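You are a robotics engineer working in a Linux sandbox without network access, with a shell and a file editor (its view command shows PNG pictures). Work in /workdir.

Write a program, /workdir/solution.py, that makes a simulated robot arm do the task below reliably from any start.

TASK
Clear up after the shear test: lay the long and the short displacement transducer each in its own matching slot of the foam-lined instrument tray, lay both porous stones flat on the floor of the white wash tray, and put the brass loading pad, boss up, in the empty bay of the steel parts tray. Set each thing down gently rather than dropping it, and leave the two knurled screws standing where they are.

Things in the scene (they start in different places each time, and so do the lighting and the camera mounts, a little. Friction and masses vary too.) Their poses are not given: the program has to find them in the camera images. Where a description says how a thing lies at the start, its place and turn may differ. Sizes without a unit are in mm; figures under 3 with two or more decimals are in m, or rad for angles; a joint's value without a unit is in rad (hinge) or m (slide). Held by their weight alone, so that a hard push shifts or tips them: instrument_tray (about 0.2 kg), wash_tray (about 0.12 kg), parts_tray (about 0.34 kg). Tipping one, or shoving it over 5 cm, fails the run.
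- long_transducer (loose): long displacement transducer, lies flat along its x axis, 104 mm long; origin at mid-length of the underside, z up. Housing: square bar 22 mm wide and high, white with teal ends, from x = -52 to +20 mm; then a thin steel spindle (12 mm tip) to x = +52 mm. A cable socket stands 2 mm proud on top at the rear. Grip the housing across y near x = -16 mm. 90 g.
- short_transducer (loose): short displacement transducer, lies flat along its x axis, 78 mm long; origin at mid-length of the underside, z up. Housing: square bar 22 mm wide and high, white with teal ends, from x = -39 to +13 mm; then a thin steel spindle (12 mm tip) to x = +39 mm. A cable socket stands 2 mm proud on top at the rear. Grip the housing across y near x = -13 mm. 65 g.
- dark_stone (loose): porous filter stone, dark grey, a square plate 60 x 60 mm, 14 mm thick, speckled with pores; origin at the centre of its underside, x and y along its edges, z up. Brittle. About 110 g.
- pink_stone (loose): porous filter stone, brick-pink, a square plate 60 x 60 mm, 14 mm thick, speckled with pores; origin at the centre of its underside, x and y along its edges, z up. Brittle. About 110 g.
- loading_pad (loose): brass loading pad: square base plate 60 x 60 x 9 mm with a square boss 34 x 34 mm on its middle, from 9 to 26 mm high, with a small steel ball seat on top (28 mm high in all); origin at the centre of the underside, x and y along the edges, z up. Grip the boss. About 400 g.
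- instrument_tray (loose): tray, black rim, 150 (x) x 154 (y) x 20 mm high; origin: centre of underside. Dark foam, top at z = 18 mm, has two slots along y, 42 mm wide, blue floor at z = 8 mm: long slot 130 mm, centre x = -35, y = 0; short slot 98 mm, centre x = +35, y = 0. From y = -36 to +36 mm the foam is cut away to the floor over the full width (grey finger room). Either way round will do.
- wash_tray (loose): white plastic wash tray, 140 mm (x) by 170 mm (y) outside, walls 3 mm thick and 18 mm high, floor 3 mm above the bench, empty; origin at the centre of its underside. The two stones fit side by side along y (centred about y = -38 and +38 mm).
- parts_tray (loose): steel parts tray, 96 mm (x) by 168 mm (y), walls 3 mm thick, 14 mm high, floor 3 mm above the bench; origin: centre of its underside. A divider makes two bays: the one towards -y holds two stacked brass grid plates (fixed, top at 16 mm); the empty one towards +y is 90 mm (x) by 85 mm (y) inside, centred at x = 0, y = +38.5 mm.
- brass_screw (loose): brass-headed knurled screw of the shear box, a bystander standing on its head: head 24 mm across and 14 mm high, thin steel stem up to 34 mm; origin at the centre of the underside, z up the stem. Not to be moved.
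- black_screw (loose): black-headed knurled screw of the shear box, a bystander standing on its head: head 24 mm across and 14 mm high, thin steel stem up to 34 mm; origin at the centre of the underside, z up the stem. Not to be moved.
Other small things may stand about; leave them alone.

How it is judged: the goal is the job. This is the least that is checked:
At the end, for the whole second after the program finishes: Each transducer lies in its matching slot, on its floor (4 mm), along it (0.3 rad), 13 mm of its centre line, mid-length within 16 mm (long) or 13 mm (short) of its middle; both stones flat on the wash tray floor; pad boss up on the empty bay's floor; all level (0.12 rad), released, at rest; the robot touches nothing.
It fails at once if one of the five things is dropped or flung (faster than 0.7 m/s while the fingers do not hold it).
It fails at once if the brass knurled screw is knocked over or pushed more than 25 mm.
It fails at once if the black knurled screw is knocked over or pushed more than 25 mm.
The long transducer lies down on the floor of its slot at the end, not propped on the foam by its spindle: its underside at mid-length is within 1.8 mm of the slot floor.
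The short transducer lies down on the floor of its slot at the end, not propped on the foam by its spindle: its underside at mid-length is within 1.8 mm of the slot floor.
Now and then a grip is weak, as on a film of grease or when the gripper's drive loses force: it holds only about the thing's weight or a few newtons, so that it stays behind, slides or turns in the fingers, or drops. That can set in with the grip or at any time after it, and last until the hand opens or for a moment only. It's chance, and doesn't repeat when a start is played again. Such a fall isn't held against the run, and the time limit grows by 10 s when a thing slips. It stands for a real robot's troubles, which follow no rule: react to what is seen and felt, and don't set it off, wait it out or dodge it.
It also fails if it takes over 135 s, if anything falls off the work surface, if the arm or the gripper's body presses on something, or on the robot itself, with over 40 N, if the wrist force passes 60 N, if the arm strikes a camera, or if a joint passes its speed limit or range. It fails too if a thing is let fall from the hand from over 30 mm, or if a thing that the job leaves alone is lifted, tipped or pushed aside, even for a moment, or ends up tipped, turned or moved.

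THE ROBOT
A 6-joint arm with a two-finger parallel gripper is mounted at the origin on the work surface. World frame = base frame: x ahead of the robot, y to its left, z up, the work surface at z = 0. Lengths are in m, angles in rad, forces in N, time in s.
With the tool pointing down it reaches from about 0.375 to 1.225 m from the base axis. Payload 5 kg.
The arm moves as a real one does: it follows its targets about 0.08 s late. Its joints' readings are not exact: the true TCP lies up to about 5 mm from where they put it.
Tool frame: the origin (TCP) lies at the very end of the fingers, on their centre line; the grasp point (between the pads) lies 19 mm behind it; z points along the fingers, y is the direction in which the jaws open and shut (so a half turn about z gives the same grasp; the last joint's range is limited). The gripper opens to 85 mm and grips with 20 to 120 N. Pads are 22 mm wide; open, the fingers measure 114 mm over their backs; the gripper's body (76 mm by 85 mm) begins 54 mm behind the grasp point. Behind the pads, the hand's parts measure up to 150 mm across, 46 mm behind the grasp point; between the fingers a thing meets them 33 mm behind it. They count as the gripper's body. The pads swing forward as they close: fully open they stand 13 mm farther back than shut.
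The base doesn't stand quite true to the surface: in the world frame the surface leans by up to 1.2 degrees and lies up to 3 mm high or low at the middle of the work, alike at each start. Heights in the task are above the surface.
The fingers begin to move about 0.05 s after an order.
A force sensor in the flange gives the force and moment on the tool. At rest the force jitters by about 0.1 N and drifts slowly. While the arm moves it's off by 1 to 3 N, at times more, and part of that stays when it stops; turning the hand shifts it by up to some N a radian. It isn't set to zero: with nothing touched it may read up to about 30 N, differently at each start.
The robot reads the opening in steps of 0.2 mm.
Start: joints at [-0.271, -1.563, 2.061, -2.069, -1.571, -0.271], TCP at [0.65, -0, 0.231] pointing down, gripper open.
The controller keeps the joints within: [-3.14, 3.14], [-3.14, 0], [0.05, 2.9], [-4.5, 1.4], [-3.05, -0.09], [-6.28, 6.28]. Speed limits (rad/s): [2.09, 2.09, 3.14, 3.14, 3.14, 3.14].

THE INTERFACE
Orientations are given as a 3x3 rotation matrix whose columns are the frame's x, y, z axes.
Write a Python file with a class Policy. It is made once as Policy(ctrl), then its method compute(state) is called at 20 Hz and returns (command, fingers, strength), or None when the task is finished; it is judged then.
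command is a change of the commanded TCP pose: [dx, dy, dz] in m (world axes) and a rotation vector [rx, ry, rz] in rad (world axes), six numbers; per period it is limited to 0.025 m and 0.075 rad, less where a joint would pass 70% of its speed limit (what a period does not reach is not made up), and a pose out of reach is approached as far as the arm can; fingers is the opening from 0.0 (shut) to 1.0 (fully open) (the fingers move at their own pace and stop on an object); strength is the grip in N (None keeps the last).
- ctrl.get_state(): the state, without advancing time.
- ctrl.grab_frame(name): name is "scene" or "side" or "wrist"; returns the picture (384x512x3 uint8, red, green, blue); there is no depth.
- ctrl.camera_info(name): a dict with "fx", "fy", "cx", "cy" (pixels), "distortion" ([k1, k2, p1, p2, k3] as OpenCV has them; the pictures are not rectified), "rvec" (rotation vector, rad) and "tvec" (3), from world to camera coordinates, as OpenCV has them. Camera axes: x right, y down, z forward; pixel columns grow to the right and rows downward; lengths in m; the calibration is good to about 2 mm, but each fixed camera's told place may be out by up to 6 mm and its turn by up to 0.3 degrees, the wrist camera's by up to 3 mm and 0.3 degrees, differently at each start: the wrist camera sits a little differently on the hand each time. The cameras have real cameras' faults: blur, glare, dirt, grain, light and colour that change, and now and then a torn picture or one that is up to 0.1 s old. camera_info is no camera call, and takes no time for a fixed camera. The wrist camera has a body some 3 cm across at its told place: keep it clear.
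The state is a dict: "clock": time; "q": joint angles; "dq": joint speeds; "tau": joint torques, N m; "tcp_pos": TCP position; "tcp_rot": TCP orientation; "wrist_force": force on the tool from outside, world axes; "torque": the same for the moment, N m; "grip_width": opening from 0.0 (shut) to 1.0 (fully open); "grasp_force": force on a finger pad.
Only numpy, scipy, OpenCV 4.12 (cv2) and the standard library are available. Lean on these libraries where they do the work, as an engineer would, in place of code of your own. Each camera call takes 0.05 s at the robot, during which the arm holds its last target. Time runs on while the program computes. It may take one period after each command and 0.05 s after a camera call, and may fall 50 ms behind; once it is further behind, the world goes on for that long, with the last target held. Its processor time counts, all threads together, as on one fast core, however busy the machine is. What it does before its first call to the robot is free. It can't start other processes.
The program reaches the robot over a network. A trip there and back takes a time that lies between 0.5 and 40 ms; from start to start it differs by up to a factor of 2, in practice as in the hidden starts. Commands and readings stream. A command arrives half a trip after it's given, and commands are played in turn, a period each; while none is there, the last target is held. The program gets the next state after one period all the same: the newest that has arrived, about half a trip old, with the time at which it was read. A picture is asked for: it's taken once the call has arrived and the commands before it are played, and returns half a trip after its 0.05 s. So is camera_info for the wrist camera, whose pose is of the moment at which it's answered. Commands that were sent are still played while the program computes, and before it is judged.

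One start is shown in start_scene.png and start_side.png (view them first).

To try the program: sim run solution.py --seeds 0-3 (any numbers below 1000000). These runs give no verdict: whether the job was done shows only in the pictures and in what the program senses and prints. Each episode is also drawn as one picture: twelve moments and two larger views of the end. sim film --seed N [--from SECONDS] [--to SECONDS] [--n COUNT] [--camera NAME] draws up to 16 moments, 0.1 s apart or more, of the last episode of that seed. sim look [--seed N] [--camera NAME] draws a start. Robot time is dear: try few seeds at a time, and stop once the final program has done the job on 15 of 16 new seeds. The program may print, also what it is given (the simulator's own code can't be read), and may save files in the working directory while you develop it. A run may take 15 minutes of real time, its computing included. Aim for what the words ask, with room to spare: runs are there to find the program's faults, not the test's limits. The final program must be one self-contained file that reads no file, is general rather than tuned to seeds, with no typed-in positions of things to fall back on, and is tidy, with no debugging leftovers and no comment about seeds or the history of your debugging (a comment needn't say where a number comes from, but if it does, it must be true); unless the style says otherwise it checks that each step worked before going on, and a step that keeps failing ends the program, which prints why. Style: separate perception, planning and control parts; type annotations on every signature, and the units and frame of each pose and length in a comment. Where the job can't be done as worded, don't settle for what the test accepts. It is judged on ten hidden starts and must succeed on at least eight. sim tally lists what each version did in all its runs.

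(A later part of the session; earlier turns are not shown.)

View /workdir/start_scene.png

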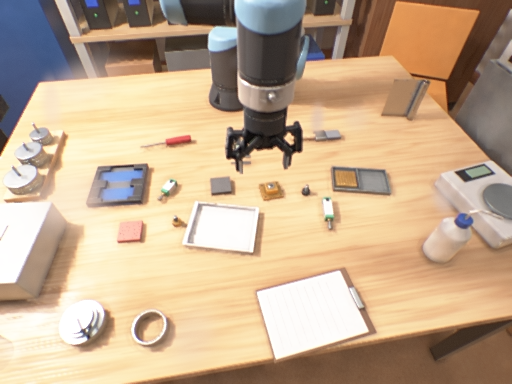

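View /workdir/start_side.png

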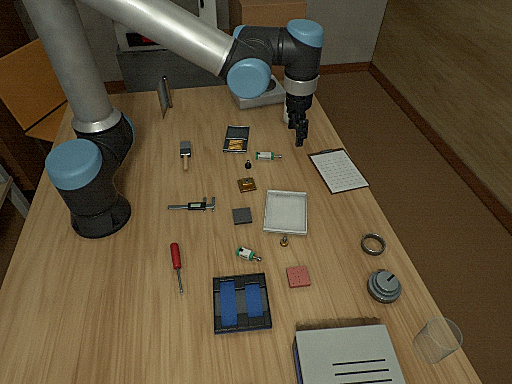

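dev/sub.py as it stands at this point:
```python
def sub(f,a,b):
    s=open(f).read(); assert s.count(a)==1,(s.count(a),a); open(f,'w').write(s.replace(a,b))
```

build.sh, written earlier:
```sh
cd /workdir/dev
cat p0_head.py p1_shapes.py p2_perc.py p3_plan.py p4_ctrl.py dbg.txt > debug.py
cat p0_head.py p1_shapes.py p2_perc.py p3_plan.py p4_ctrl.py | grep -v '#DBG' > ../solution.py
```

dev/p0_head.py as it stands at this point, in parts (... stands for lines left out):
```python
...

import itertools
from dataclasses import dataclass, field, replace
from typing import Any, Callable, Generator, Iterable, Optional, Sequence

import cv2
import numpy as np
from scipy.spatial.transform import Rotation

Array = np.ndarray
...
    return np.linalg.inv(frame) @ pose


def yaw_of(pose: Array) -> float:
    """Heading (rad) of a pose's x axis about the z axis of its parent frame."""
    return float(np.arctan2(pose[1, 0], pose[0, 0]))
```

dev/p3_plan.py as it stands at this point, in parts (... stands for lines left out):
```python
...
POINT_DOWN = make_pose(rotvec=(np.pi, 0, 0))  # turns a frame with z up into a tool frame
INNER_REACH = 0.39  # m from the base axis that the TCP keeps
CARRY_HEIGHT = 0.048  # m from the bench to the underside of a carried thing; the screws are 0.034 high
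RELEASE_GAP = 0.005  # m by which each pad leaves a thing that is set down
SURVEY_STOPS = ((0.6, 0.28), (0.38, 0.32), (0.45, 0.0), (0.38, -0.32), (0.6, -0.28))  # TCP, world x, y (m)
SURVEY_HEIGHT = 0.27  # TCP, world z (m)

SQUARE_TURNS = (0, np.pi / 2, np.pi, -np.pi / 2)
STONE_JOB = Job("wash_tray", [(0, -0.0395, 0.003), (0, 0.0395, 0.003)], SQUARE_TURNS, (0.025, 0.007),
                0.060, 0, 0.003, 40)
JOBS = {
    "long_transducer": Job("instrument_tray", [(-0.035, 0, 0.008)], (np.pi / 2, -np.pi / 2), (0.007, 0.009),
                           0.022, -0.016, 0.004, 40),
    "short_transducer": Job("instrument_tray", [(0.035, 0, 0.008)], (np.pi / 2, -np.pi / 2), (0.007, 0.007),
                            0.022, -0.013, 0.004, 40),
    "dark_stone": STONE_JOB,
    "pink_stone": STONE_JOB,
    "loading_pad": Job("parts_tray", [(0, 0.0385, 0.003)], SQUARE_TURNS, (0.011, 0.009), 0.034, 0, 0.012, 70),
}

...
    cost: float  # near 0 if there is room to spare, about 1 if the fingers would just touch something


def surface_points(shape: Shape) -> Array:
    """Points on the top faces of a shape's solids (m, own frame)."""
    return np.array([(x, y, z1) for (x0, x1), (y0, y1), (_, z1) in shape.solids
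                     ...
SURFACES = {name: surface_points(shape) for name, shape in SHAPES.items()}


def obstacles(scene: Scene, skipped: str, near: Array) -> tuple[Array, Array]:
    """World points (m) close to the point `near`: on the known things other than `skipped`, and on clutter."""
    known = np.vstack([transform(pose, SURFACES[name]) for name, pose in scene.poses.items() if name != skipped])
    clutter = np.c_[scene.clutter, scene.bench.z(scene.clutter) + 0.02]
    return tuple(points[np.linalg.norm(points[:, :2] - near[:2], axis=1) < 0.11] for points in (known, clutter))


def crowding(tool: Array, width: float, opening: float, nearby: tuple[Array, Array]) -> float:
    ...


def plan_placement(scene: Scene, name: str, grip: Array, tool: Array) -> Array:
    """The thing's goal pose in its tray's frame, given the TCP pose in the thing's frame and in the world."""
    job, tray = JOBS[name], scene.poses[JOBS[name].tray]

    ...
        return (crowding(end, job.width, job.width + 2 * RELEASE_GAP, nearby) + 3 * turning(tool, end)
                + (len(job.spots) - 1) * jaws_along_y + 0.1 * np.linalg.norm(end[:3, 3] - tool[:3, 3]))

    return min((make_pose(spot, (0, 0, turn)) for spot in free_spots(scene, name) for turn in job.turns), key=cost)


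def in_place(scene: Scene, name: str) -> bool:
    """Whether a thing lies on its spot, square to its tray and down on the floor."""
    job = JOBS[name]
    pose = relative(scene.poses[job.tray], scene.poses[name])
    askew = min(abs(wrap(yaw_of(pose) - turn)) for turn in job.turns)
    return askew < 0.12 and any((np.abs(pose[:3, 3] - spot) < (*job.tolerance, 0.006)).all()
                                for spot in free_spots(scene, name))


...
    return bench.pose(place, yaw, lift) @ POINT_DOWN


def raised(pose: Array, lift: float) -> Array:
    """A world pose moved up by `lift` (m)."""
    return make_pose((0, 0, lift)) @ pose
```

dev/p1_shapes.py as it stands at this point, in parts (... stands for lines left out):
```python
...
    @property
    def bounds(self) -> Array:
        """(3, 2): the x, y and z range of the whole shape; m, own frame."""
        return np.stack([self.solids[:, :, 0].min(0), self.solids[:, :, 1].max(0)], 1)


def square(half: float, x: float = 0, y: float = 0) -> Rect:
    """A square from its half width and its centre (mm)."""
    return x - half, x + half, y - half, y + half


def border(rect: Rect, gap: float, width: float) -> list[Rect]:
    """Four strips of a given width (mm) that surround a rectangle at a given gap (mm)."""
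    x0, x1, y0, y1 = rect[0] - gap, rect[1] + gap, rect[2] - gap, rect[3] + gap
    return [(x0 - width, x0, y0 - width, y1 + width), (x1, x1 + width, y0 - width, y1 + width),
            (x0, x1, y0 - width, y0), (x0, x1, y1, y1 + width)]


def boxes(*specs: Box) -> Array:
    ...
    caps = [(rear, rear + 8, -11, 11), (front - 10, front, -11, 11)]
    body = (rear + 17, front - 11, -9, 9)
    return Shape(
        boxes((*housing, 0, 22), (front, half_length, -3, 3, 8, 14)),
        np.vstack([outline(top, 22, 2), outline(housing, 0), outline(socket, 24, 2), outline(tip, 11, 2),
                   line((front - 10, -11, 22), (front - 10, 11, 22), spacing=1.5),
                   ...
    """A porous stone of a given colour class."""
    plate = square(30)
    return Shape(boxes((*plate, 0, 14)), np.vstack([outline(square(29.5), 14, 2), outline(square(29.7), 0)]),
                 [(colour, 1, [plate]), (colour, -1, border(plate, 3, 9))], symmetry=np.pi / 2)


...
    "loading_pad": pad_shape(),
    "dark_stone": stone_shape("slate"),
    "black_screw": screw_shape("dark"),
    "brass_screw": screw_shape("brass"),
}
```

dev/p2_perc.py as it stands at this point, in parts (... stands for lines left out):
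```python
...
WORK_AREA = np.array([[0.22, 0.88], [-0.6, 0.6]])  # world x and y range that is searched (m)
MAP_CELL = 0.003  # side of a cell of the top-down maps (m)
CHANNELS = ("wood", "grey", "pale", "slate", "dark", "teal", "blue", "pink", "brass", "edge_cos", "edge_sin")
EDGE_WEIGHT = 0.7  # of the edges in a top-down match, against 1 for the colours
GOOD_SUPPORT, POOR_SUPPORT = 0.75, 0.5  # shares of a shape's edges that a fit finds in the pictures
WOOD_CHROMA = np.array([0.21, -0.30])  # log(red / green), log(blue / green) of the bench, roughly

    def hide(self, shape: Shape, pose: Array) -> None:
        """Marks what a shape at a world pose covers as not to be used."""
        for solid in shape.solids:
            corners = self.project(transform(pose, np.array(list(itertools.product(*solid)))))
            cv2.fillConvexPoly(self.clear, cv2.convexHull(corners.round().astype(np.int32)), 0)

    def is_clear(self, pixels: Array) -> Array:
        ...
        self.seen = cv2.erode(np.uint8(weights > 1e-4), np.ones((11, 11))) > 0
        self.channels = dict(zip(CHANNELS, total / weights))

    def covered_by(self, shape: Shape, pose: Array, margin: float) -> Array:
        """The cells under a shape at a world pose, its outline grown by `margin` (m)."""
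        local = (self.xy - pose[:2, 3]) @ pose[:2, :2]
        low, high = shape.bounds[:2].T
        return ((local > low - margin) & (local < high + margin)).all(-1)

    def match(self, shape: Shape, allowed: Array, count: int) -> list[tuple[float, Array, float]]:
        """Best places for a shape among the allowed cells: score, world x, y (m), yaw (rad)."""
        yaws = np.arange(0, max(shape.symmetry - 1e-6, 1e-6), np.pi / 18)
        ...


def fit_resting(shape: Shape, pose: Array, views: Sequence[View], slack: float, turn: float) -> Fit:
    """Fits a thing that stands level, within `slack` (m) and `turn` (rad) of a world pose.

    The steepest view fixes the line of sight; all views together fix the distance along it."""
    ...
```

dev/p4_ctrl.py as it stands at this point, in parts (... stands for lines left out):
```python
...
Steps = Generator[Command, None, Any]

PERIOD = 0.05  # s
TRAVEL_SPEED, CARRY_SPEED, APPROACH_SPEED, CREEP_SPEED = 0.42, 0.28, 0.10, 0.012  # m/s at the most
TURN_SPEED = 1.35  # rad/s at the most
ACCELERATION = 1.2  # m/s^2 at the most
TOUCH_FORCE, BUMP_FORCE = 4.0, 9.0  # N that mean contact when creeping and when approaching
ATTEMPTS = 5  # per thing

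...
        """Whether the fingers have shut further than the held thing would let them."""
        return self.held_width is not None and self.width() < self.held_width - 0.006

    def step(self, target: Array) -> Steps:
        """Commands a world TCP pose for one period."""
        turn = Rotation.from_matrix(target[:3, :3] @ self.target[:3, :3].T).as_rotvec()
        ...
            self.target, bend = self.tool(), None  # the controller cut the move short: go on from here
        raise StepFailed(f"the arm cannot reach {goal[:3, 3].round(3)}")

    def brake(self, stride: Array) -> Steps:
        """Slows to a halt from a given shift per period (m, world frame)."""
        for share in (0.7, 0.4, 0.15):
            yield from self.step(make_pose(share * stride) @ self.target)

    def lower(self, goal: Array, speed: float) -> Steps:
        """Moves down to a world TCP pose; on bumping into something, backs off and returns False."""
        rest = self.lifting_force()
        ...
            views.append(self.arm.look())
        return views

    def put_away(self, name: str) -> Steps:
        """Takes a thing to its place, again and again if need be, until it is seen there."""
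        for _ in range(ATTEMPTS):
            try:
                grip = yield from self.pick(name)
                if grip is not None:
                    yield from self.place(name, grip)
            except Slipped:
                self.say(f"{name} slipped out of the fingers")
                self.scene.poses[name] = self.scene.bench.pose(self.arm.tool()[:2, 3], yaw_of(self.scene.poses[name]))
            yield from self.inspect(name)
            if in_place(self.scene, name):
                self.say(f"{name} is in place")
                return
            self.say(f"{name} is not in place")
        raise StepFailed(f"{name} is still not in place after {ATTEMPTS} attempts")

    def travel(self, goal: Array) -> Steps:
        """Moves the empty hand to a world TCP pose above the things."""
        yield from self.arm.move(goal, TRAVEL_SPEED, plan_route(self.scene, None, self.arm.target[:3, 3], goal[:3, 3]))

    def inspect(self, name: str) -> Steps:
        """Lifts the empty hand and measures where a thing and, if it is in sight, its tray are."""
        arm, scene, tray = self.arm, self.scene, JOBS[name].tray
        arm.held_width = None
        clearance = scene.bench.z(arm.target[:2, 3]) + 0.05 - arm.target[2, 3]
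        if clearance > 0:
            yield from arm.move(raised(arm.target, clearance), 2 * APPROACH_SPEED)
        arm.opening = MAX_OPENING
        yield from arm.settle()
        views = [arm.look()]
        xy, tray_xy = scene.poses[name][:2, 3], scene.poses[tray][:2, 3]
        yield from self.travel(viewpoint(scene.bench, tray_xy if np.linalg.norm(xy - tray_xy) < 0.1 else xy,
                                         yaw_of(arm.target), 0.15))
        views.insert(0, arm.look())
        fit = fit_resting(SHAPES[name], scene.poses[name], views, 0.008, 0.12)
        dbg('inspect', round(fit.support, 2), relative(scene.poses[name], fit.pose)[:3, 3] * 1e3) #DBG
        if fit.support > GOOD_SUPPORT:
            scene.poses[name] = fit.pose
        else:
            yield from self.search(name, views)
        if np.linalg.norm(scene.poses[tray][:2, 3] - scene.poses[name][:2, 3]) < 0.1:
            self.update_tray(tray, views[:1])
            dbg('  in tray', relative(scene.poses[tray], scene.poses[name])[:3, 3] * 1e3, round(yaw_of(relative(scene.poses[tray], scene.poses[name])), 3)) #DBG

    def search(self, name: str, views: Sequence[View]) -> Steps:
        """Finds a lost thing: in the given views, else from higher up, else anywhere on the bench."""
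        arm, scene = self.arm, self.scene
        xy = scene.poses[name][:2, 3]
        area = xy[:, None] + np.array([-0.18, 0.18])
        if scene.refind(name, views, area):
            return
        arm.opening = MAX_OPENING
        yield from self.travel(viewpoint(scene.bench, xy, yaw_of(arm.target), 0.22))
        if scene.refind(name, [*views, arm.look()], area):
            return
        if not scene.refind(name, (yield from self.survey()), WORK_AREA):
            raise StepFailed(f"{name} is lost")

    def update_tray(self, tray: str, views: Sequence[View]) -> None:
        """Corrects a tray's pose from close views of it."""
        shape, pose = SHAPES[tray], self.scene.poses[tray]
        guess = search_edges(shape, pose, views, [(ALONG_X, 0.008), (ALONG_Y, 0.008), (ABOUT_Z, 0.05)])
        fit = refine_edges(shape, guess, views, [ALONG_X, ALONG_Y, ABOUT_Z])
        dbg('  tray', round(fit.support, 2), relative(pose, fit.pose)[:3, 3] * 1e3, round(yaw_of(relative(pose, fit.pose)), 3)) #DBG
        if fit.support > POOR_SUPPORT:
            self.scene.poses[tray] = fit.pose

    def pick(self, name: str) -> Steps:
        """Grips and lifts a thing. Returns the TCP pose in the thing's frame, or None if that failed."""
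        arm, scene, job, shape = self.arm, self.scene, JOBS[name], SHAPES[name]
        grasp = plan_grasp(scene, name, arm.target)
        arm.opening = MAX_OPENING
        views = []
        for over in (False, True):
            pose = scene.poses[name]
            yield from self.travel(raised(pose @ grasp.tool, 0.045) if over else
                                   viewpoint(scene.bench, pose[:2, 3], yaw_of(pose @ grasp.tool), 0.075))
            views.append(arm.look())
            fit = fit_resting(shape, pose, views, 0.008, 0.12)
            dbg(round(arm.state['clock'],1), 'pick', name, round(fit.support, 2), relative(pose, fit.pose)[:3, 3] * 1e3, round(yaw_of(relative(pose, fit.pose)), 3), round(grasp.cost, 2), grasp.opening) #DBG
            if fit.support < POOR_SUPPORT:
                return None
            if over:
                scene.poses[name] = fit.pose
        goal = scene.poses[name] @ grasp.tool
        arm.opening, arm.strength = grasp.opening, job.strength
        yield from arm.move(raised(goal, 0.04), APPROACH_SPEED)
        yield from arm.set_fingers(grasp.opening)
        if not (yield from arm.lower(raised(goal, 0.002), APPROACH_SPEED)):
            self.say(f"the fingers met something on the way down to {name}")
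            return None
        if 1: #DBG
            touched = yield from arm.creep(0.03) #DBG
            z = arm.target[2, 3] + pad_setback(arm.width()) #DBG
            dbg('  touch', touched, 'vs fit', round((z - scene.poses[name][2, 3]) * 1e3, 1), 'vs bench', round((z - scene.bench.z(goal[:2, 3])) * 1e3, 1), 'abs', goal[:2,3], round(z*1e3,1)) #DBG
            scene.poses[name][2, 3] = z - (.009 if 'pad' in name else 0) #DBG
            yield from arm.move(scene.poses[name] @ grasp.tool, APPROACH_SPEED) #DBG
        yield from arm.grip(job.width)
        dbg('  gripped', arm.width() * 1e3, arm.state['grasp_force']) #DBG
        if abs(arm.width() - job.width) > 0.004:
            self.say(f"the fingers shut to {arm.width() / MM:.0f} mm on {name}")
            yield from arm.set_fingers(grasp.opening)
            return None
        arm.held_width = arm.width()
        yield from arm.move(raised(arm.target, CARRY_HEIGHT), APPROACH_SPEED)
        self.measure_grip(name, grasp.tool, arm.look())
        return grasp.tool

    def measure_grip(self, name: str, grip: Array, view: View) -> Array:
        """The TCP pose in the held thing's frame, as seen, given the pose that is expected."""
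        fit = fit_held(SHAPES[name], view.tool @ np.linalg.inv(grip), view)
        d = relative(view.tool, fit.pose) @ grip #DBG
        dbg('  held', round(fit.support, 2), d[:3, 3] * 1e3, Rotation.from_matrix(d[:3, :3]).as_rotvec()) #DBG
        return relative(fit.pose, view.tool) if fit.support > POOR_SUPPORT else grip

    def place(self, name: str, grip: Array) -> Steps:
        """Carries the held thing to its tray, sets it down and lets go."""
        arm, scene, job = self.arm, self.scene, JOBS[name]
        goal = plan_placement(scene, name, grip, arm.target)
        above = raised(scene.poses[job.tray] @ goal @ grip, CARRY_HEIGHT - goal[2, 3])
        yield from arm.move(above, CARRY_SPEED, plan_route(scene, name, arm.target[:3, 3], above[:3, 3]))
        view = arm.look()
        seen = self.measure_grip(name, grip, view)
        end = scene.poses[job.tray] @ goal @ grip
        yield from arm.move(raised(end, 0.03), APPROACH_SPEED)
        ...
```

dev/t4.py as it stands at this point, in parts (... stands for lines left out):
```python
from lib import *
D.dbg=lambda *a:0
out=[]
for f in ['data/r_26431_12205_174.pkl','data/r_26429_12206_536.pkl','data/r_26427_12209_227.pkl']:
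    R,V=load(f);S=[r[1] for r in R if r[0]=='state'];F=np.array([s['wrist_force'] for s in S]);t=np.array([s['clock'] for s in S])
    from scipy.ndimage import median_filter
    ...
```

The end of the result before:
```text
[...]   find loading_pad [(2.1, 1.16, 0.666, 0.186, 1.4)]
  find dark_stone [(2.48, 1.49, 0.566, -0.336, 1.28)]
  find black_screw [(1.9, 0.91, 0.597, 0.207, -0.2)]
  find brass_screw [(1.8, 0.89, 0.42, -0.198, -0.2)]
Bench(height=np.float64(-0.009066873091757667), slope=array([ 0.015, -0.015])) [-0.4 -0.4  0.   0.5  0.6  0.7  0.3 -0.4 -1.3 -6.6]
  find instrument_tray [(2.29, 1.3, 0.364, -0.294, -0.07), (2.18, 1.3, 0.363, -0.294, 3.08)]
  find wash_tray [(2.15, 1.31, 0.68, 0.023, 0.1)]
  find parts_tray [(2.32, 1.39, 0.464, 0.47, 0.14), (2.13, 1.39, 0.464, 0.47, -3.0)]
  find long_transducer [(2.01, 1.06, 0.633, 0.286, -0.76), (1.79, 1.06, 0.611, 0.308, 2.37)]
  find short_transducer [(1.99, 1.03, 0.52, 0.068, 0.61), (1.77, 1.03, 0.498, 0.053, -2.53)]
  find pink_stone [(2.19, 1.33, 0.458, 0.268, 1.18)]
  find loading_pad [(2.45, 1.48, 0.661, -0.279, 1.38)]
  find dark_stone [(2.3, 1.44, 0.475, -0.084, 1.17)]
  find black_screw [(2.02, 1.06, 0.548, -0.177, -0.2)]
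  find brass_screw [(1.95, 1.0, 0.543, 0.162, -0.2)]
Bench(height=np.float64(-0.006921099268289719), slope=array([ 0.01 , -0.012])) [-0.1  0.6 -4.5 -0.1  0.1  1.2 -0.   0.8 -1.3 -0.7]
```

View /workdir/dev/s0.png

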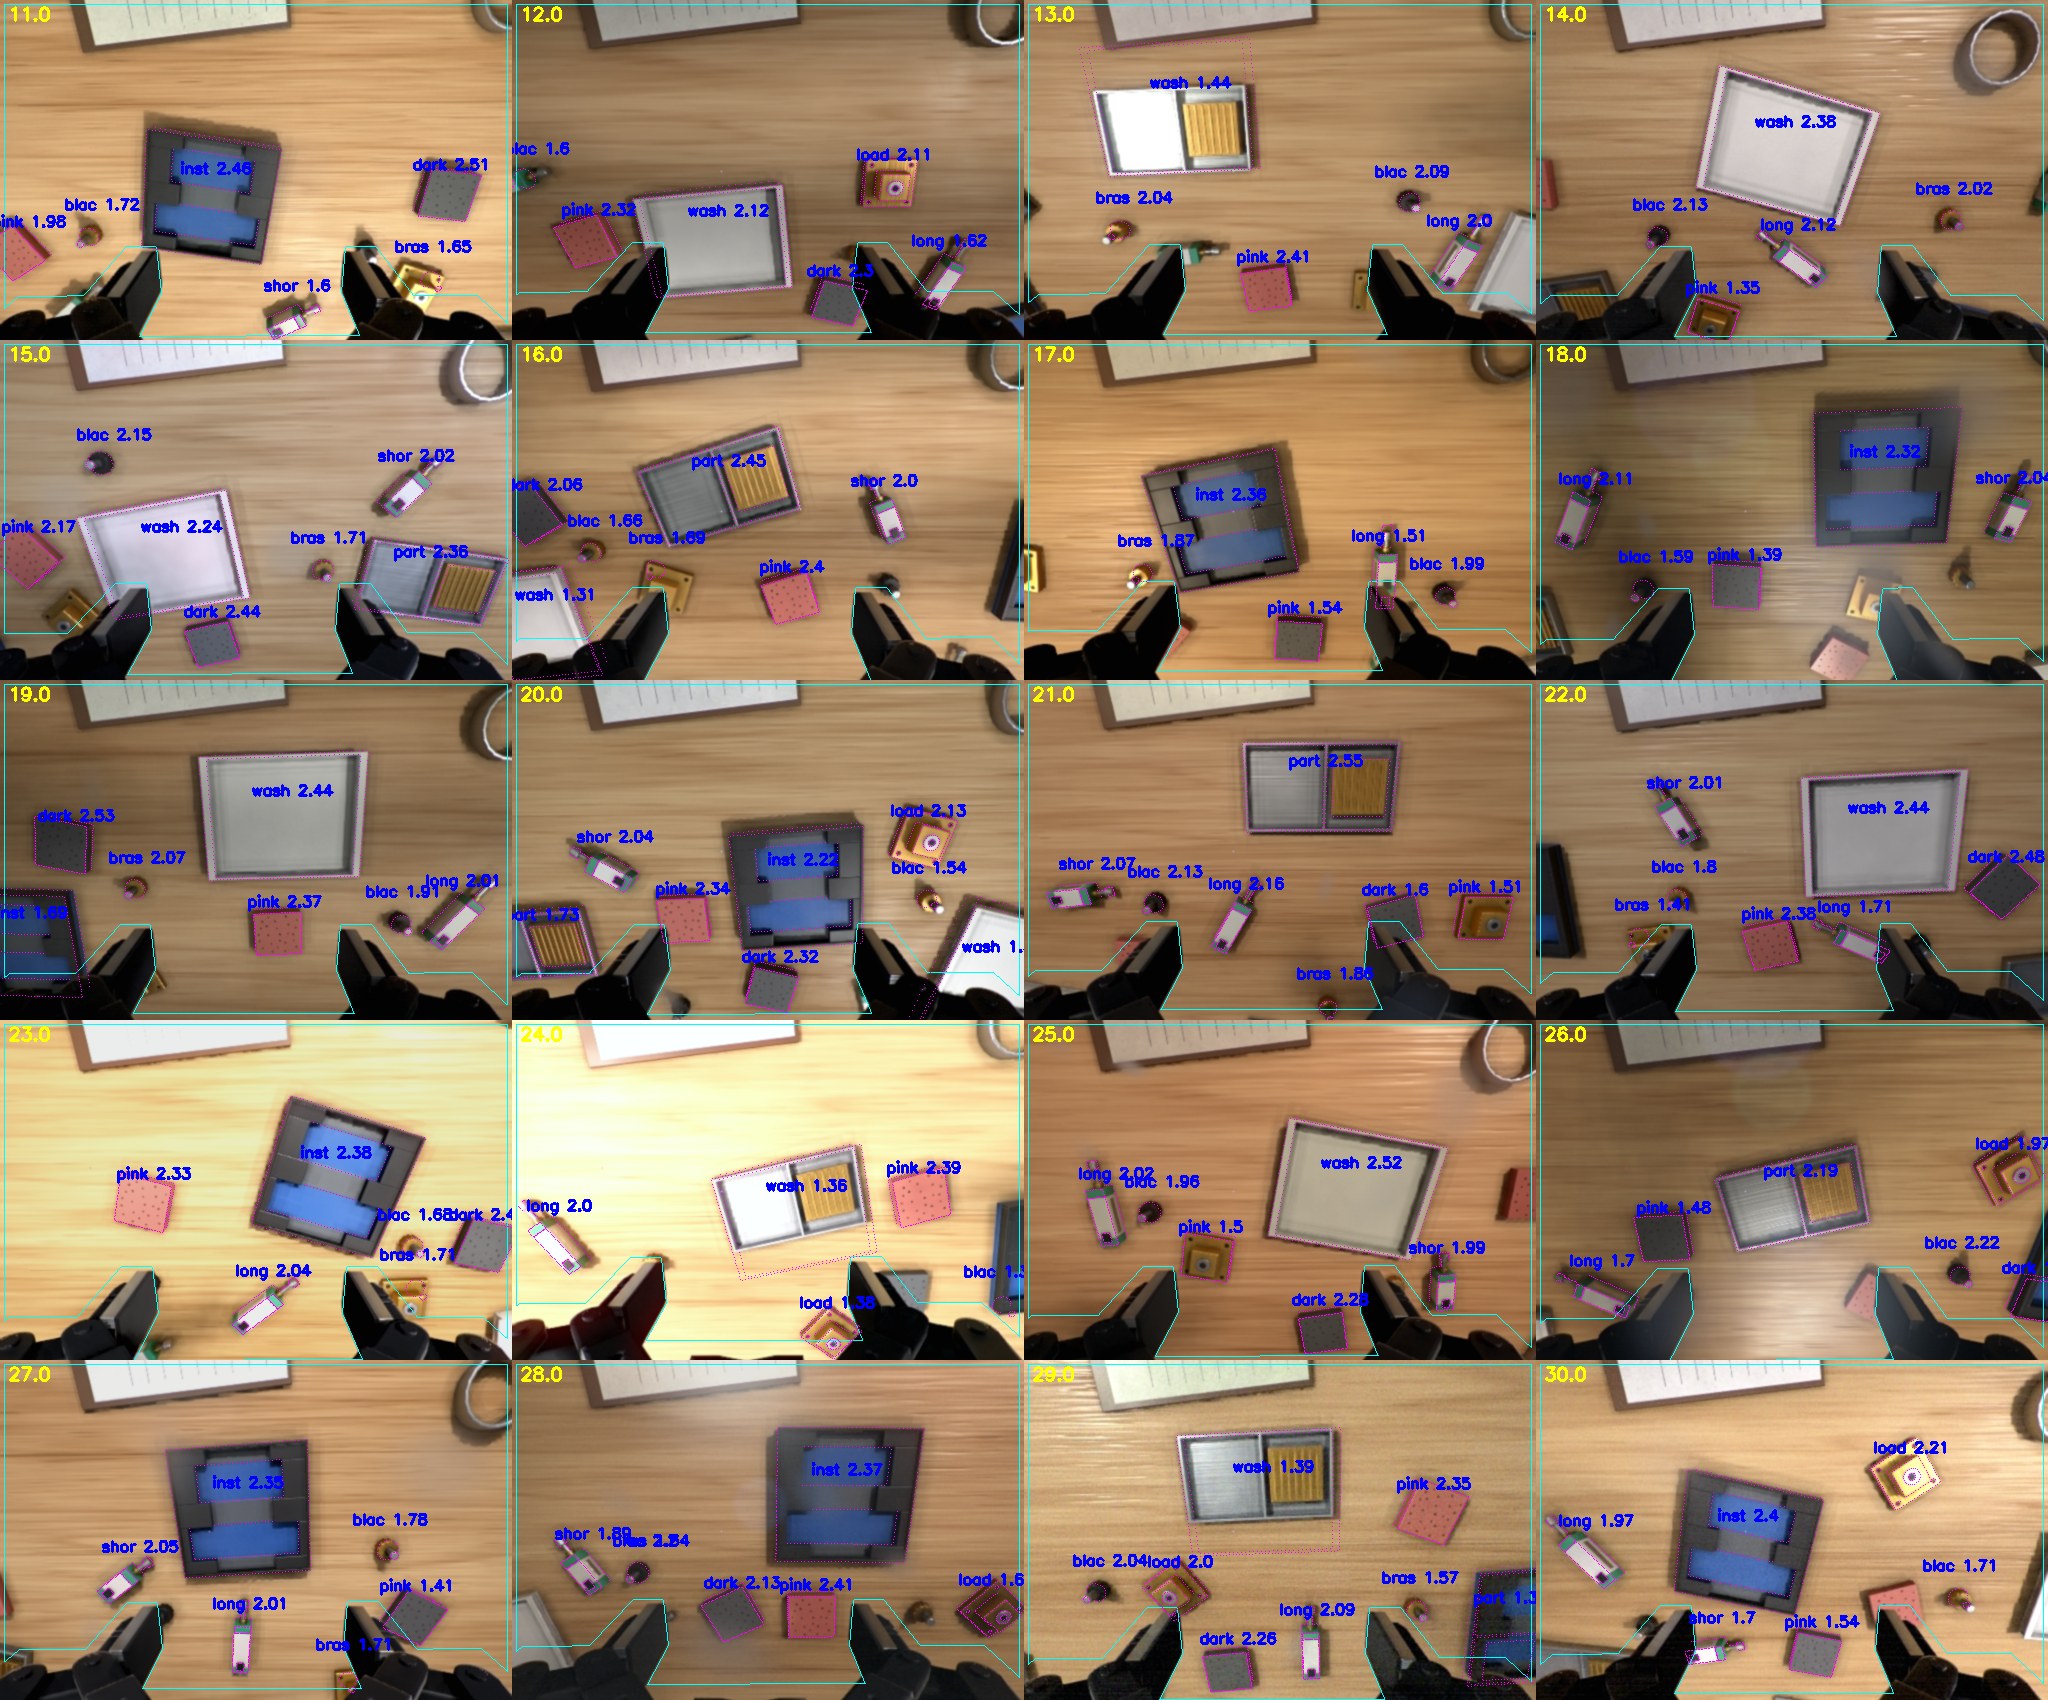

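```bash
cd /workdir/dev; python3 - <<'E'
from sub import sub
sub('p0_head.py',"from scipy.spatial.transform","from scipy.optimize import linprog\nfrom scipy.spatial.transform")
sub('p0_head.py',"def yaw_of(",'''def raised(pose: Array, lift: float) -> Array:
    """A world pose moved up by `lift` (m)."""
    return make_pose((0, 0, lift)) @ pose


def tilt_of(pose: Array) -> float:
    """Angle (rad) between a pose's z axis and that of its parent frame."""
    return float(np.arccos(np.clip(pose[2, 2], -1, 1)))


def yaw_of(''')
f='p3_plan.py'
s=open(f).read()
s=s[:s.index("def raised(")]
a=s.index("def surface_points");b=s.index("def obstacles")
s=s[:a]+s[b:]
open(f,'w').write(s)
f='p1_shapes.py'
sub(f,'''self.solids[:, :, 1].max(0)], 1)
''','''self.solids[:, :, 1].max(0)], 1)

    @cached_property
    def corners(self) -> Array:
        """(n, 8, 3): the corners of each box; m, own frame."""
        return np.array([list(itertools.product(*solid)) for solid in self.solids])

    @cached_property
    def tops(self) -> Array:
        """(n, 3): points all over the boxes' top faces; m, own frame."""
        return np.array([(x, y, z1) for (x0, x1), (y0, y1), (_, z1) in self.solids
                         for x in np.linspace(x0, x1, int((x1 - x0) / 0.004) + 2)
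                         for y in np.linspace(y0, y1, int((y1 - y0) / 0.004) + 2)])
''')
sub(f,"(front, half_length, -3, 3, 8, 14))","(*rod, 8, 14), (*tip, 5, 17))")
sub('p0_head.py',"from typing","from functools import cached_property\nfrom typing")
f='p2_perc.py'
sub(f,"""        for solid in shape.solids:
            corners = self.project(transform(pose, np.array(list(itertools.product(*solid)))))
""","""        for corners in self.project(transform(pose, shape.corners)):
""")
s=open(f).read()
s=s[:s.index("def find(")]+'''def find(shape: Shape, top: TopView, allowed: Array, views: Sequence[View],
         bench: Bench) -> tuple[float, Optional[Array]]:
    """Score and world pose of the best match for a shape; the pose is None if nothing is like it."""
    best_score, best = LEAST_MATCH, None
    cands = [] #DBG
    for score, xy, yaw in top.match(shape, allowed, 8):
        if score + 0.95 < best_score:
            break
        guesses = [bench.pose(xy, yaw)]
        if shape.symmetry > np.pi:  # also try it end for end, about the middle of its first solid
            guesses.append(guesses[0] @ make_pose((2 * shape.solids[0, 0].mean(), 0, 0), (0, 0, np.pi)))
        for guess in guesses:
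            fit = fit_standing(shape, guess, views, 0.009, 0.2)
            cands.append((round(score + fit.support, 2), round(score, 2), *fit.pose[:2, 3].round(3).tolist(), round(yaw_of(fit.pose), 2))) #DBG
            if score + fit.support > best_score:
                best_score, best = score + fit.support, fit.pose
    dbg('  find', [n for n in SHAPES if SHAPES[n] is shape][0], sorted(cands)[::-1][:2]) #DBG
    return best_score, best


def fit_held(shape: Shape, grip: Array, view: View) -> Array:
    """The TCP pose in the frame of a held thing: `grip` if it looks as expected, else as it has slid or turned."""
    pose = view.tool @ np.linalg.inv(grip)
    ahead, across, down = grip[:3, :3].T
    pivot = grip[:3, 3] - 0.008 * down
    along, sideways, sinking = (np.r_[axis, 0, 0, 0] for axis in (ahead, across, down))
    pitch = np.r_[np.cross(pivot, across), across]
    best = refine_edges(shape, pose, [view], [along, sideways])
    dbg('  held', round(best.support, 2), (relative(view.tool, best.pose) @ grip)[:3, 3] * 1e3) #DBG
    if best.support > GOOD_SUPPORT:
        return grip
    least, best = max(best.support + 0.12, POOR_SUPPORT), None
    for angle in (0, -0.25, 0.25, -0.5, 0.5, -0.8, 0.8, -1.1, 1.1):
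        guess = pose @ make_pose(pivot, angle * across) @ make_pose(-pivot)
        guess = search_edges(shape, guess, [view], [(along, 0.004), (sinking, 0.012), (pitch, 0.15)])
        fit = refine_edges(shape, guess, [view], [along, sideways, sinking, pitch])
        if fit.support - 0.1 * abs(angle) > least:
            least, best = fit.support - 0.1 * abs(angle), fit
            d = relative(view.tool, fit.pose) @ grip #DBG
            dbg('    moved?', round(fit.support, 2), d[:3, 3] * 1e3, Rotation.from_matrix(d[:3, :3]).as_rotvec()) #DBG
    return grip if best is None else relative(best.pose, view.tool)


class Scene:
    """What is known about the bench and the things on it."""

    def __init__(self, views: Sequence[View]) -> None:
        """Finds everything in views that together cover the work area; the surest match is placed first."""
        self.poses: dict[str, Array] = {}  # world frame
        tops = {lift: TopView(views, Bench(), lift, WORK_AREA) for lift in {s.patch_height for s in SHAPES.values()}}
        low = tops[min(tops)]
        free = np.ones_like(low.seen)

        def seek(name: str) -> tuple[float, Optional[Array]]:
            return find(SHAPES[name], tops[SHAPES[name].patch_height], free, views, Bench())

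        matches = {name: seek(name) for name in SHAPES}
        while matches:
            name = max(matches, key=lambda other: matches[other][0])
            pose = matches.pop(name)[1]
            if pose is None and "screw" not in name:  # a screw that is missed still counts as clutter
                raise StepFailed(f"{name} was not found")
            if pose is not None:
                self.poses[name] = pose
                free &= ~low.covered_by(SHAPES[name], pose, 0.012)
                for other, (_, rival) in matches.items():
                    if rival is not None and lies_over(SHAPES[name], pose, rival[:2, 3], 0.005):
                        matches[other] = seek(other)
        self.bench = Bench.through(np.array([pose[:3, 3] for pose in self.poses.values()]))
        dbg(self.bench, np.array([(p[2,3]-self.bench.z(p[:2,3]))*1e3 for n,p in self.poses.items()]).round(1)) #DBG
        self.poses = {name: self.bench.pose(pose[:2, 3], yaw_of(pose)) for name, pose in self.poses.items()}
        strange = cv2.morphologyEx(np.uint8(free & (low.channels["wood"] < 0.3)), cv2.MORPH_OPEN, np.ones((2, 2)))
        self.clutter = low.xy[strange > 0]  # world x, y (m) of whatever else stands about

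    def tops_near(self, xy: Array, skipped: str) -> Array:
        """World points (m) around world x, y (m) on the top faces of all known things but one."""
        points = np.vstack([transform(pose, SHAPES[name].tops) for name, pose in self.poses.items() if name != skipped])
        return points[np.linalg.norm(points[:, :2] - xy, axis=1) < 0.11]

    def resting_pose(self, name: str, pose: Array) -> Array:
        """The world pose in which a thing rests on whatever is under it, at the place and heading of `pose`."""
        shape, flat = SHAPES[name], self.bench.pose(pose[:2, 3], yaw_of(pose))
        others = transform(np.linalg.inv(flat), self.tops_near(pose[:2, 3], name))
        props = [shape.corners.reshape(-1, 3) * (1, 1, -1)]  # where its base plane must pass above
        for solid in shape.solids:
            under = ((others[:, :2] > solid[:2, 0] + 0.001) & (others[:, :2] < solid[:2, 1] - 0.001)).all(1)
            props.append(others[under] - (0, 0, solid[2, 0]))
        points = np.vstack(props)
        plane = linprog([1, *shape.solids[0, :2].mean(1)], -np.c_[np.ones(len(points)), points[:, :2]], -points[:, 2],
                        bounds=[(None, None), (-0.7, 0.7), (-0.7, 0.7)]).x
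        return flat @ make_pose((0, 0, plane[0]), (np.arctan(plane[2]), -np.arctan(plane[1]), 0))

    def measure(self, name: str, views: Sequence[View]) -> float:
        """Corrects a loose thing's pose from close views of it, if it is seen there; returns the fit's support."""
        shape, guess = SHAPES[name], self.poses[name]
        best = fit_standing(shape, self.bench.pose(guess[:2, 3], yaw_of(guess), guess[2, 3] - self.bench.z(guess[:2, 3])),
                            views, 0.008, 0.12)
        rest = self.resting_pose(name, best.pose)
        if tilt_of(relative(best.pose, rest)) > 0.04 or best.support < GOOD_SUPPORT:
            for start in (best.pose, guess):  # it may be propped on something
                fit = fit_standing(shape, self.resting_pose(name, start), views, 0.008, 0.15)
                fit = fit_standing(shape, self.resting_pose(name, fit.pose), views, 0.003, 0.05)
                best = max(best, fit, key=lambda each: each.support)
            rest = self.resting_pose(name, best.pose)
        dbg('  measure', name, round(best.support, 2), relative(guess, best.pose)[:3, 3] * 1e3, 'yaw', round(wrap(yaw_of(best.pose) - yaw_of(guess)), 3), 'above rest', round((best.pose - rest)[2, 3] * 1e3, 1), 'tilt', round(tilt_of(best.pose), 2), round(tilt_of(rest), 2)) #DBG
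        if best.support > POOR_SUPPORT:
            sag = rest[2, 3] - best.pose[2, 3]  # the support's height is the surer of the two, if they roughly agree
            self.poses[name] = raised(best.pose, 0.7 * sag if abs(sag) < 0.007 else 0.0)
        return best.support

    def measure_tray(self, name: str, views: Sequence[View]) -> None:
        """Corrects a tray's pose from views of the whole of it."""
        shape, pose = SHAPES[name], self.poses[name]
        guess = search_edges(shape, pose, views, [(ALONG_X, 0.012), (ALONG_Y, 0.012), (ABOUT_Z, 0.08)])
        fit = max((refine_edges(shape, start, views, [ALONG_X, ALONG_Y, ABOUT_Z]) for start in (pose, guess)),
                  key=lambda each: each.support)
        dbg('  tray', round(fit.support, 2), relative(pose, fit.pose)[:3, 3] * 1e3, round(yaw_of(relative(pose, fit.pose)), 3)) #DBG
        if fit.support > POOR_SUPPORT:
            self.poses[name] = fit.pose

    def refind(self, name: str, views: Sequence[View], area: Array) -> bool:
        """Seeks a loose thing that is not where it was thought, in a world area given as WORK_AREA."""
        shape = SHAPES[name]
        top = TopView(views, self.bench, shape.patch_height + 0.003, area)
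        allowed = ~top.covered_by(GRID_PLATES, self.poses["parts_tray"], -0.022)
        for other, pose in self.poses.items():
            if other != name and "tray" not in other:
                allowed &= ~top.covered_by(SHAPES[other], pose, 0.004 if "transducer" in other else -0.01)
        pose = find(shape, top, allowed, views, self.bench)[1]
        if pose is not None:
            self.poses[name] = pose
        return pose is not None


'''
s=s.replace("fit_resting","fit_standing").replace('Fits a thing that stands level, within','Fits a thing that keeps its tilt, within')
s=s.replace("EDGE_WEIGHT = 0.7","LEAST_MATCH = 1.35  # top-down score plus edge support; a plain sighting has about 2\nEDGE_WEIGHT = 0.7")
open(f,'w').write(s)
sub(f,'''        local = (self.xy - pose[:2, 3]) @ pose[:2, :2]
        low, high = shape.bounds[:2].T
        return ((local > low - margin) & (local < high + margin)).all(-1)
''','''        return lies_over(shape, pose, self.xy, margin)
''')
s=open(f).read()
a=s.index("    def covered_by");b=s.index("    def match(")
s=s[:a]+s[b:]
s=s.replace("low.covered_by(SHAPES[name], pose, 0.012)","lies_over(SHAPES[name], pose, low.xy, 0.012)").replace('top.covered_by(GRID_PLATES, self.poses["parts_tray"], -0.022)','lies_over(GRID_PLATES, self.poses["parts_tray"], top.xy, -0.024)').replace("top.covered_by(SHAPES[other], pose, ","lies_over(SHAPES[other], pose, top.xy, ")
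open(f,'w').write(s)
f='p1_shapes.py'
sub(f,'''    "brass_screw": screw_shape("brass"),
}
''','''    "brass_screw": screw_shape("brass"),
}
GRID_PLATES = Shape(SHAPES["parts_tray"].solids[-1:], np.zeros((0, 2, 3)))  # much like the pad; parts tray's frame


def lies_over(shape: Shape, pose: Array, xy: Array, margin: float) -> Array:
    """Whether world x, y (m) are within the outline, grown by `margin` (m), of a shape at a world pose."""
    local = (xy - pose[:2, 3]) @ pose[:2, :2]
    low, high = shape.bounds[:2].T
    return ((local > low - margin) & (local < high + margin)).all(-1)
''')
sub(f,'''[(colour, 1, [plate]), (colour, -1, border(plate, 3, 9))], symmetry=np.pi / 2)''','''[(colour, 1, [plate]), (colour, -1, border(plate, 3, 9)), ("wood", -0.2, [plate]),
                  ("brass", -0.4, [plate])], symmetry=np.pi / 2)''')

f='p3_plan.py'
sub(f,"""    known = np.vstack([transform(pose, SURFACES[name]) for name, pose in scene.poses.items() if name != skipped])
    clutter = np.c_[scene.clutter, scene.bench.z(scene.clutter) + 0.02]
    return tuple(points[np.linalg.norm(points[:, :2] - near[:2], axis=1) < 0.11] for points in (known, clutter))
""","""    clutter = scene.clutter[np.linalg.norm(scene.clutter - near[:2], axis=1) < 0.11]
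    return scene.tops_near(near[:2], skipped), np.c_[clutter, scene.bench.z(clutter) + 0.02]
""")
sub(f,"0.060, 0, 0.003, 40","0.060, 0, 0.0045, 25")
sub(f,"-0.016, 0.004, 40","-0.016, 0.0055, 25")
sub(f,"-0.013, 0.004, 40","-0.013, 0.0055, 25")
sub(f,"0.034, 0, 0.012, 70","0.034, 0, 0.013, 35")
sub(f,"""    return askew < 0.12 and any((np.abs(pose[:3, 3] - spot) < (*job.tolerance, 0.006)).all()
                                for spot in free_spots(scene, name))""","""    on_spot = any((np.abs(pose[:3, 3] - spot) < (*job.tolerance, 0.007)).all() for spot in free_spots(scene, name))
    rest = relative(scene.poses[job.tray], scene.resting_pose(name, scene.poses[name]))
    return on_spot and askew < 0.15 and tilt_of(rest) < 0.02""")
sub(f,"def in_place(",'''def touchdown(name: str, goal: Array, grip: Array) -> Array:
    """World TCP pose at which a held thing meets the floor under its world goal pose.

    `grip` is the TCP pose in the thing's frame. The hand leans, within a limit, to level a thing that has turned."""
    tool = goal @ grip
    lean = np.arctan2(goal[:3, 2] @ tool[:3, 0], -goal[:3, 2] @ tool[:3, 2])
    tool = tool @ make_pose(rotvec=(0, np.clip(lean, -MAX_LEAN, MAX_LEAN) - lean, 0))
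    lowest = min(transform(relative(goal, tool) @ np.linalg.inv(grip), SHAPES[name].corners)[..., 2].min(),
                 transform(relative(goal, tool), np.outer((-1, 1), (PAD_HALF_WIDTH, 0, 0))
                           - (0, 0, pad_setback(JOBS[name].width)))[:, 2].min())
    return raised(tool, -lowest)


def in_place(''')
sub(f,"RELEASE_GAP =","MAX_LEAN = 0.5  # rad by which the hand may lean from the vertical\nRELEASE_GAP =")

f='p4_ctrl.py'
s=open(f).read()
a=s.index("    def put_away(")
s=s[:a]+'''    def put_away(self, name: str) -> Steps:
        """Takes a thing to its place, again and again if need be, until it is seen there."""
        for attempt in range(ATTEMPTS):
            try:
                grip = yield from self.pick(name, wary=attempt > 0)
                if grip is not None:
                    yield from self.place(name, grip)
            except Slipped:
                self.say(f"{name} slipped out of the fingers")
                self.arm.let_go(min(JOBS[name].width, self.arm.width()))
                self.scene.poses[name] = self.scene.bench.pose(self.arm.tool()[:2, 3], yaw_of(self.scene.poses[name]))
                yield from self.inspect(name, lost=True)
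            else:
                yield from self.inspect(name, lost=False)
            if in_place(self.scene, name):
                self.say(f"{name} is in place")
                return
            self.say(f"{name} is not in place")
        raise StepFailed(f"{name} is still not in place after {ATTEMPTS} attempts")

    def travel(self, goal: Array) -> Steps:
        """Moves the empty hand to a world TCP pose above the things."""
        yield from self.arm.move(goal, TRAVEL_SPEED, plan_route(self.scene, None, self.arm.target[:3, 3], goal[:3, 3]))

    def inspect(self, name: str, lost: bool) -> Steps:
        """Lifts the empty hand and measures where a thing is, and its tray if that is near."""
        arm, scene, tray = self.arm, self.scene, JOBS[name].tray
        rise = scene.bench.z(arm.target[:2, 3]) + FREE_HEIGHT - arm.target[2, 3]
        yield from arm.move(raised(arm.target, max(rise, 0.0)), CARRY_SPEED)
        arm.let_go(MAX_OPENING)
        views = [arm.look()]
        xy, tray_xy = scene.poses[name][:2, 3], scene.poses[tray][:2, 3]
        at_tray = np.linalg.norm(xy - tray_xy) < 0.1
        yield from self.travel(viewpoint(scene.bench, tray_xy if at_tray else xy, yaw_of(arm.target), 0.15))
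        views.insert(0, arm.look())
        if at_tray:
            scene.measure_tray(tray, views[:1])
        if lost or scene.measure(name, views) < POOR_SUPPORT + 0.1:
            yield from self.search(name, views)
        dbg('  in tray', relative(scene.poses[tray], scene.poses[name])[:3, 3] * 1e3, round(yaw_of(relative(scene.poses[tray], scene.poses[name])), 3)) #DBG

    def search(self, name: str, views: list[View]) -> Steps:
        """Finds a lost thing: in the given views, else from higher up, else anywhere on the bench."""
        arm, scene = self.arm, self.scene
        xy = scene.poses[name][:2, 3]
        area = xy[:, None] + np.array([-0.16, 0.16])
        if not scene.refind(name, views, area):
            yield from self.travel(viewpoint(scene.bench, xy, wrap(yaw_of(arm.target) + np.pi / 2, np.pi), 0.24))
            views.append(arm.look())
            if not scene.refind(name, views, area):
                views = yield from self.survey()
                if not scene.refind(name, views, WORK_AREA):
                    raise StepFailed(f"{name} is lost")
        scene.measure(name, views)

    def pick(self, name: str, wary: bool) -> Steps:
        """Grips and lifts a thing. Returns the TCP pose in the thing's frame, or None if that failed.

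        If `wary`, or if room is short, the fingers creep all the way down past the thing."""
        arm, scene, job = self.arm, self.scene, JOBS[name]
        dbg(round(arm.state['clock'], 1), 'pick', name) #DBG
        grasp = plan_grasp(scene, name, arm.target)
        yield from self.travel(viewpoint(scene.bench, scene.poses[name][:2, 3], yaw_of(scene.poses[name] @ grasp.tool),
                                         0.085))
        views = [arm.look()]
        yield from self.travel(scene.poses[name] @ make_pose((0, 0, 0.05)) @ grasp.tool)
        views.append(arm.look())
        support = scene.measure(name, views)
        if support < POOR_SUPPORT:
            self.say(f"{name} is not where it was seen")
            return None
        grasp = plan_grasp(scene, name, arm.target)
        dbg('  grasp', round(grasp.cost, 2), round(grasp.opening, 3), grasp.tool[:2, 3]) #DBG
        pose, goal = scene.poses[name], scene.poses[name] @ grasp.tool
        wary = wary or grasp.cost > 0.25 or support < GOOD_SUPPORT
        clear = SHAPES[name].bounds[2, 1] - job.tip_z + 0.003  # m above the grasp, over the thing's top
        arm.let_go(grasp.opening)
        yield from arm.move(pose @ make_pose((0, 0, clear + 0.02)) @ grasp.tool, APPROACH_SPEED)
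        yield from arm.move(pose @ make_pose((0, 0, clear if wary else 0.002)) @ grasp.tool, APPROACH_SPEED)
        if (yield from arm.creep(goal)):
            self.say(f"the fingers met something beside {name}")
            yield from arm.move(raised(arm.target, 0.002), APPROACH_SPEED)
            if arm.target[2, 3] - goal[2, 3] > 0.008:
                return None
        if not (yield from arm.grip(job.width, job.strength)):
            self.say(f"no proper grip on {name}: {arm.width() / MM:.0f} mm, {arm.state['grasp_force']:.0f} N")
            yield from arm.open(grasp.opening)
            return None
        grip = raised(grasp.tool, arm.target[2, 3] - goal[2, 3])
        place = scene.bench.pose(pose[:2, 3], yaw_of(pose), max(CARRY_HEIGHT, pose[2, 3] - scene.bench.z(pose[:2, 3]) + 0.03))
        yield from arm.move(place @ grip, APPROACH_SPEED)
        seen = fit_held(SHAPES[name], grip, arm.look())
        if has_shifted(grip, seen) or arm.is_weak():
            self.say(f"{name} is not held firmly: putting it back")
            yield from self.set_down(name, pose, seen, wary=True)
            return None
        return grip

    def place(self, name: str, grip: Array) -> Steps:
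        """Carries the held thing to its tray and sets it down; `grip` is the TCP pose in the thing's frame."""
        arm, scene = self.arm, self.scene
        goal = plan_placement(scene, name, grip, arm.target)
        above = raised(goal @ grip, CARRY_HEIGHT - (goal[2, 3] - scene.bench.z(goal[:2, 3])))
        yield from arm.move(above, CARRY_SPEED, plan_route(scene, name, arm.target[:3, 3], above[:3, 3]))
        seen = fit_held(SHAPES[name], grip, arm.look())
        if has_shifted(grip, seen):
            self.say(f"{name} has shifted in the fingers")
        yield from self.set_down(name, goal, seen, wary=seen is not grip)

    def set_down(self, name: str, goal: Array, grip: Array, wary: bool) -> Steps:
        """Lowers the held thing to a world pose until it is felt to land, and lets go.

        `grip` is the TCP pose in the thing's frame; if `wary`, the creeping starts higher up."""
        arm = self.arm
        end = touchdown(name, goal, grip)
        if wary:
            yield from arm.move(raised(end, 0.03), APPROACH_SPEED)
        yield from arm.move(raised(end, 0.02 if wary else 0.009), APPROACH_SPEED)
        if not (yield from arm.creep(raised(end, -0.015))):
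            raise StepFailed(f"found no floor under {name}")
        dbg(round(arm.state['clock'], 1), '  set', round((arm.target[2, 3] - end[2, 3]) * 1e3, 1)) #DBG
        self.scene.poses[name] = goal
        yield from arm.open(JOBS[name].width + 2 * RELEASE_GAP)
'''
a=s.index("    def lower(");b=s.index("    def look(")
s=s[:a]+'''    def creep(self, goal: Array) -> Steps:
        """Creeps down to a world TCP pose, but stops at contact; returns whether there was any."""
        count = max(1, int(np.ceil(np.linalg.norm(goal[:3, 3] - self.target[:3, 3]) / (CREEP_SPEED * PERIOD))))
        stride = make_pose((goal[:3, 3] - self.target[:3, 3]) / count)
        forces = [self.lifting_force()]
        for period in range(count + 2):
            before = self.tool()[2, 3]
            yield from self.step(stride @ self.target if period < count else self.target)
            if self.has_lost_grip():
                raise Slipped
            if self.lifting_force() - np.median(forces[:5]) > TOUCH_FORCE:
                yield from self.step(raised(self.target, before - self.target[2, 3]))
                return True
            forces.append(self.lifting_force())
        return False

    def let_go(self, opening: float) -> None:
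        """Orders the fingers to an opening (m), without waiting for them."""
        self.opening, self.held_width = min(opening, MAX_OPENING), None

    def await_fingers(self) -> Steps:
        """Waits until the fingers are where they were ordered, or have stopped on something."""
        widths = []
        for _ in range(40):
            yield from self.wait(1)
            widths.append(self.width())
            if abs(widths[-1] - self.opening) < 0.001 or (len(widths) > 3 and np.ptp(widths[-4:]) < 0.0003):
                break

    def open(self, opening: float) -> Steps:
        """Opens the fingers to `opening` (m)."""
        self.let_go(opening)
        yield from self.await_fingers()

    def grip(self, width: float, strength: float) -> Steps:
        """Slowly shuts the fingers with `strength` (N); returns whether they hold a thing `width` (m) wide."""
        self.strength, rest = strength, self.lifting_force()
        for self.opening in np.arange(self.width(), width - 0.007, -0.0025):
            pressing = self.lifting_force() - rest > PRESS_FORCE  # the pads swing forward as they shut
            yield from self.step(raised(self.target, 0.0004 if pressing else 0.0))
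        self.opening = 0.0
        yield from self.await_fingers()
        dbg('  gripped', round(self.width() * 1e3, 1), round(self.state['grasp_force'], 1)) #DBG
        if abs(self.width() - width) < 0.004 and not self.is_weak():
            self.held_width = self.width()
        return self.held_width is not None

'''+s[b:]
a=s.index("    def move(");b=s.index("    def brake(")
s=s[:a]+'''    def move(self, goal: Array, speed: float, bend: Optional[Array] = None) -> Steps:
        """Moves smoothly to a world TCP pose and settles, on a curve if `bend` (world, m) is given.

        Raises Slipped if a held thing is lost on the way."""
        for _ in range(3):
            for pose in trajectory(self.target, goal, speed, bend):
                stride = pose[:3, 3] - self.target[:3, 3]
                if self.has_lost_grip():
                    yield from self.brake(stride)
                    raise Slipped
                yield from self.step(pose)
            yield from self.settle()
            error = relative(goal, self.tool())
            if np.linalg.norm(error[:3, 3]) < 0.002 and abs(yaw_of(error)) < 0.01:
                return
            dbg('  cut short', error[:3, 3]) #DBG
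            self.target, bend = self.tool(), None  # the controller cut the move short: go on from here
        raise StepFailed(f"the arm cannot reach {goal[:3, 3].round(3)}")

'''+s[b:]
open(f,'w').write(s)
sub(f,"0.42, 0.28, 0.10, 0.012","0.42, 0.28, 0.10, 0.011")
sub(f,"TOUCH_FORCE, BUMP_FORCE = 4.0, 9.0  # N that mean contact when creeping and when approaching","TOUCH_FORCE = 3.0  # N that mean contact when creeping\nPRESS_FORCE = 10.0  # N above which the hand gives way upwards while it shuts")
sub(f,"    def step(self",'''    def is_weak(self) -> bool:
        """Whether the pads press far less than they were told to."""
        return self.state["grasp_force"] < 0.5 * self.strength

    def step(self''')
sub(f,"Callable" ,"X") if 0 else None
sub('p0_head.py',"Any, Callable, ","Any, ")
f='p3_plan.py'
sub(f,"MAX_LEAN =","FREE_HEIGHT = 0.055  # m above the bench at which the TCP passes over everything\nMAX_LEAN =")
sub(f,'''    """The thing's goal pose in its tray's frame, given the TCP pose in the thing's frame and in the world."""''','''    """The thing's goal pose in the world, given the TCP pose in the thing's frame and in the world."""''')
sub(f,"    return min((make_pose(spot, (0, 0, turn)) for spot in free_spots(scene, name) for turn in job.turns), key=cost)","    return tray @ min((make_pose(spot, (0, 0, turn)) for spot in free_spots(scene, name) for turn in job.turns),\n                      key=cost)")
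sub(f,"def in_place(",'''def has_shifted(grip: Array, seen: Array) -> bool:
    """Whether a thing has clearly slid or turned, from two TCP poses in its frame."""
    change = relative(grip, seen)
    return np.linalg.norm(change[:3, 3]) > 0.004 or tilt_of(change) > 0.12


def in_place(''')
E
sh build.sh; cd ..; cat > dev/t7.py <<'E'
from lib import *
for f in ['data/r_26431_12205_174.pkl','data/r_26429_12206_536.pkl','data/r_26427_12209_227.pkl']:
    R,V=load(f)
    for v in V:
        n=[k for k,j in JOBS.items() if abs(v.w+.0015-j.width)<.0012]
        if not n: continue
        best=[]
        for k in n[:2 if 'trans' in n[0] else 1]:
          j=JOBS[k]
          for t in (0,np.pi):
            g=make_pose((j.grip_x,0,j.tip_z-.0015-pad_setback(j.width)),(0,0,t))@POINT_DOWN
            best.append((refine_edges(SHAPES[k],v.tool@np.linalg.inv(g),[v],np.eye(6)[:2]).support,k,g))
        s,k,g=max(best,key=lambda x:x[0]);print(round(v.t,1),k,end='');fit_held(SHAPES[k],g,v)
E
python3 dev/t7.py
```

```text
15.9 loading_pad  held 0.97 [ 1.564  0.062 -0.   ]
19.6 loading_pad  held 0.77 [1.479 0.18  0.   ]
29.6 dark_stone  held 0.73 [ 0.901  0.512 -0.   ]
    moved? 0.92 [ -1.517   0.044 -10.029] [-0.    -0.574 -0.   ]
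31.4 dark_stone  held 0.77 [1.348 0.323 0.   ]
41.5 short_transducer  held 0.92 [1.569 0.018 0.   ]
43.6 short_transducer  held 0.92 [ 1.702 -0.037  0.   ]
53.4 dark_stone  held 0.93 [0.982 0.233 0.   ]
54.7 dark_stone  held 0.66 [0.466 0.216 0.   ]
    moved? 0.84 [-0.737  0.169 -4.484] [ 0.    -0.334  0.   ]
64.3 long_transducer  held 1.0 [0.732 0.049 0.   ]
67.4 long_transducer  held 0.91 [ 1.155 -0.063  0.   ]
16.2 dark_stone  held 0.98 [ 0.651 -0.017 -0.   ]
17.6 dark_stone  held 0.9 [0.873 0.036 0.   ]
27.2 short_transducer  held 0.95 [1.514 0.099 0.   ]
29.3 short_transducer  held 0.99 [1.829 0.042 0.   ]
39.4 dark_stone  held 0.89 [0.947 0.132 0.   ]
41.1 dark_stone  held 0.96 [1.327 0.019 0.   ]
50.6 long_transducer  held 0.98 [ 1.122  0.082 -0.   ]
53.6 long_transducer  held 1.0 [0.991 0.085 0.   ]
63.4 loading_pad  held 0.95 [ 1.024 -0.039 -0.   ]
66.3 loading_pad  held 0.94 [1.321 0.057 0.   ]
16.5 dark_stone  held 0.96 [0.733 0.106 0.   ]
17.6 dark_stone  held 0.86 [ 0.698 -0.03   0.   ]
27.0 short_transducer  held 0.97 [ 1.126 -0.07   0.   ]
29.0 short_transducer  held 0.93 [1.115 0.033 0.   ]
38.6 loading_pad  held 1.0 [0.541 0.021 0.   ]
40.9 loading_pad  held 0.96 [ 0.527 -0.003  0.   ]
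50.7 long_transducer  held 0.94 [ 1.364  0.019 -0.   ]
52.3 long_transducer  held 0.93 [1.279 0.101 0.   ]
62.4 dark_stone  held 0.88 [ 0.685  0.08  -0.   ]
64.3 dark_stone  held 0.77 [ 0.59   0.004 -0.   ]
```

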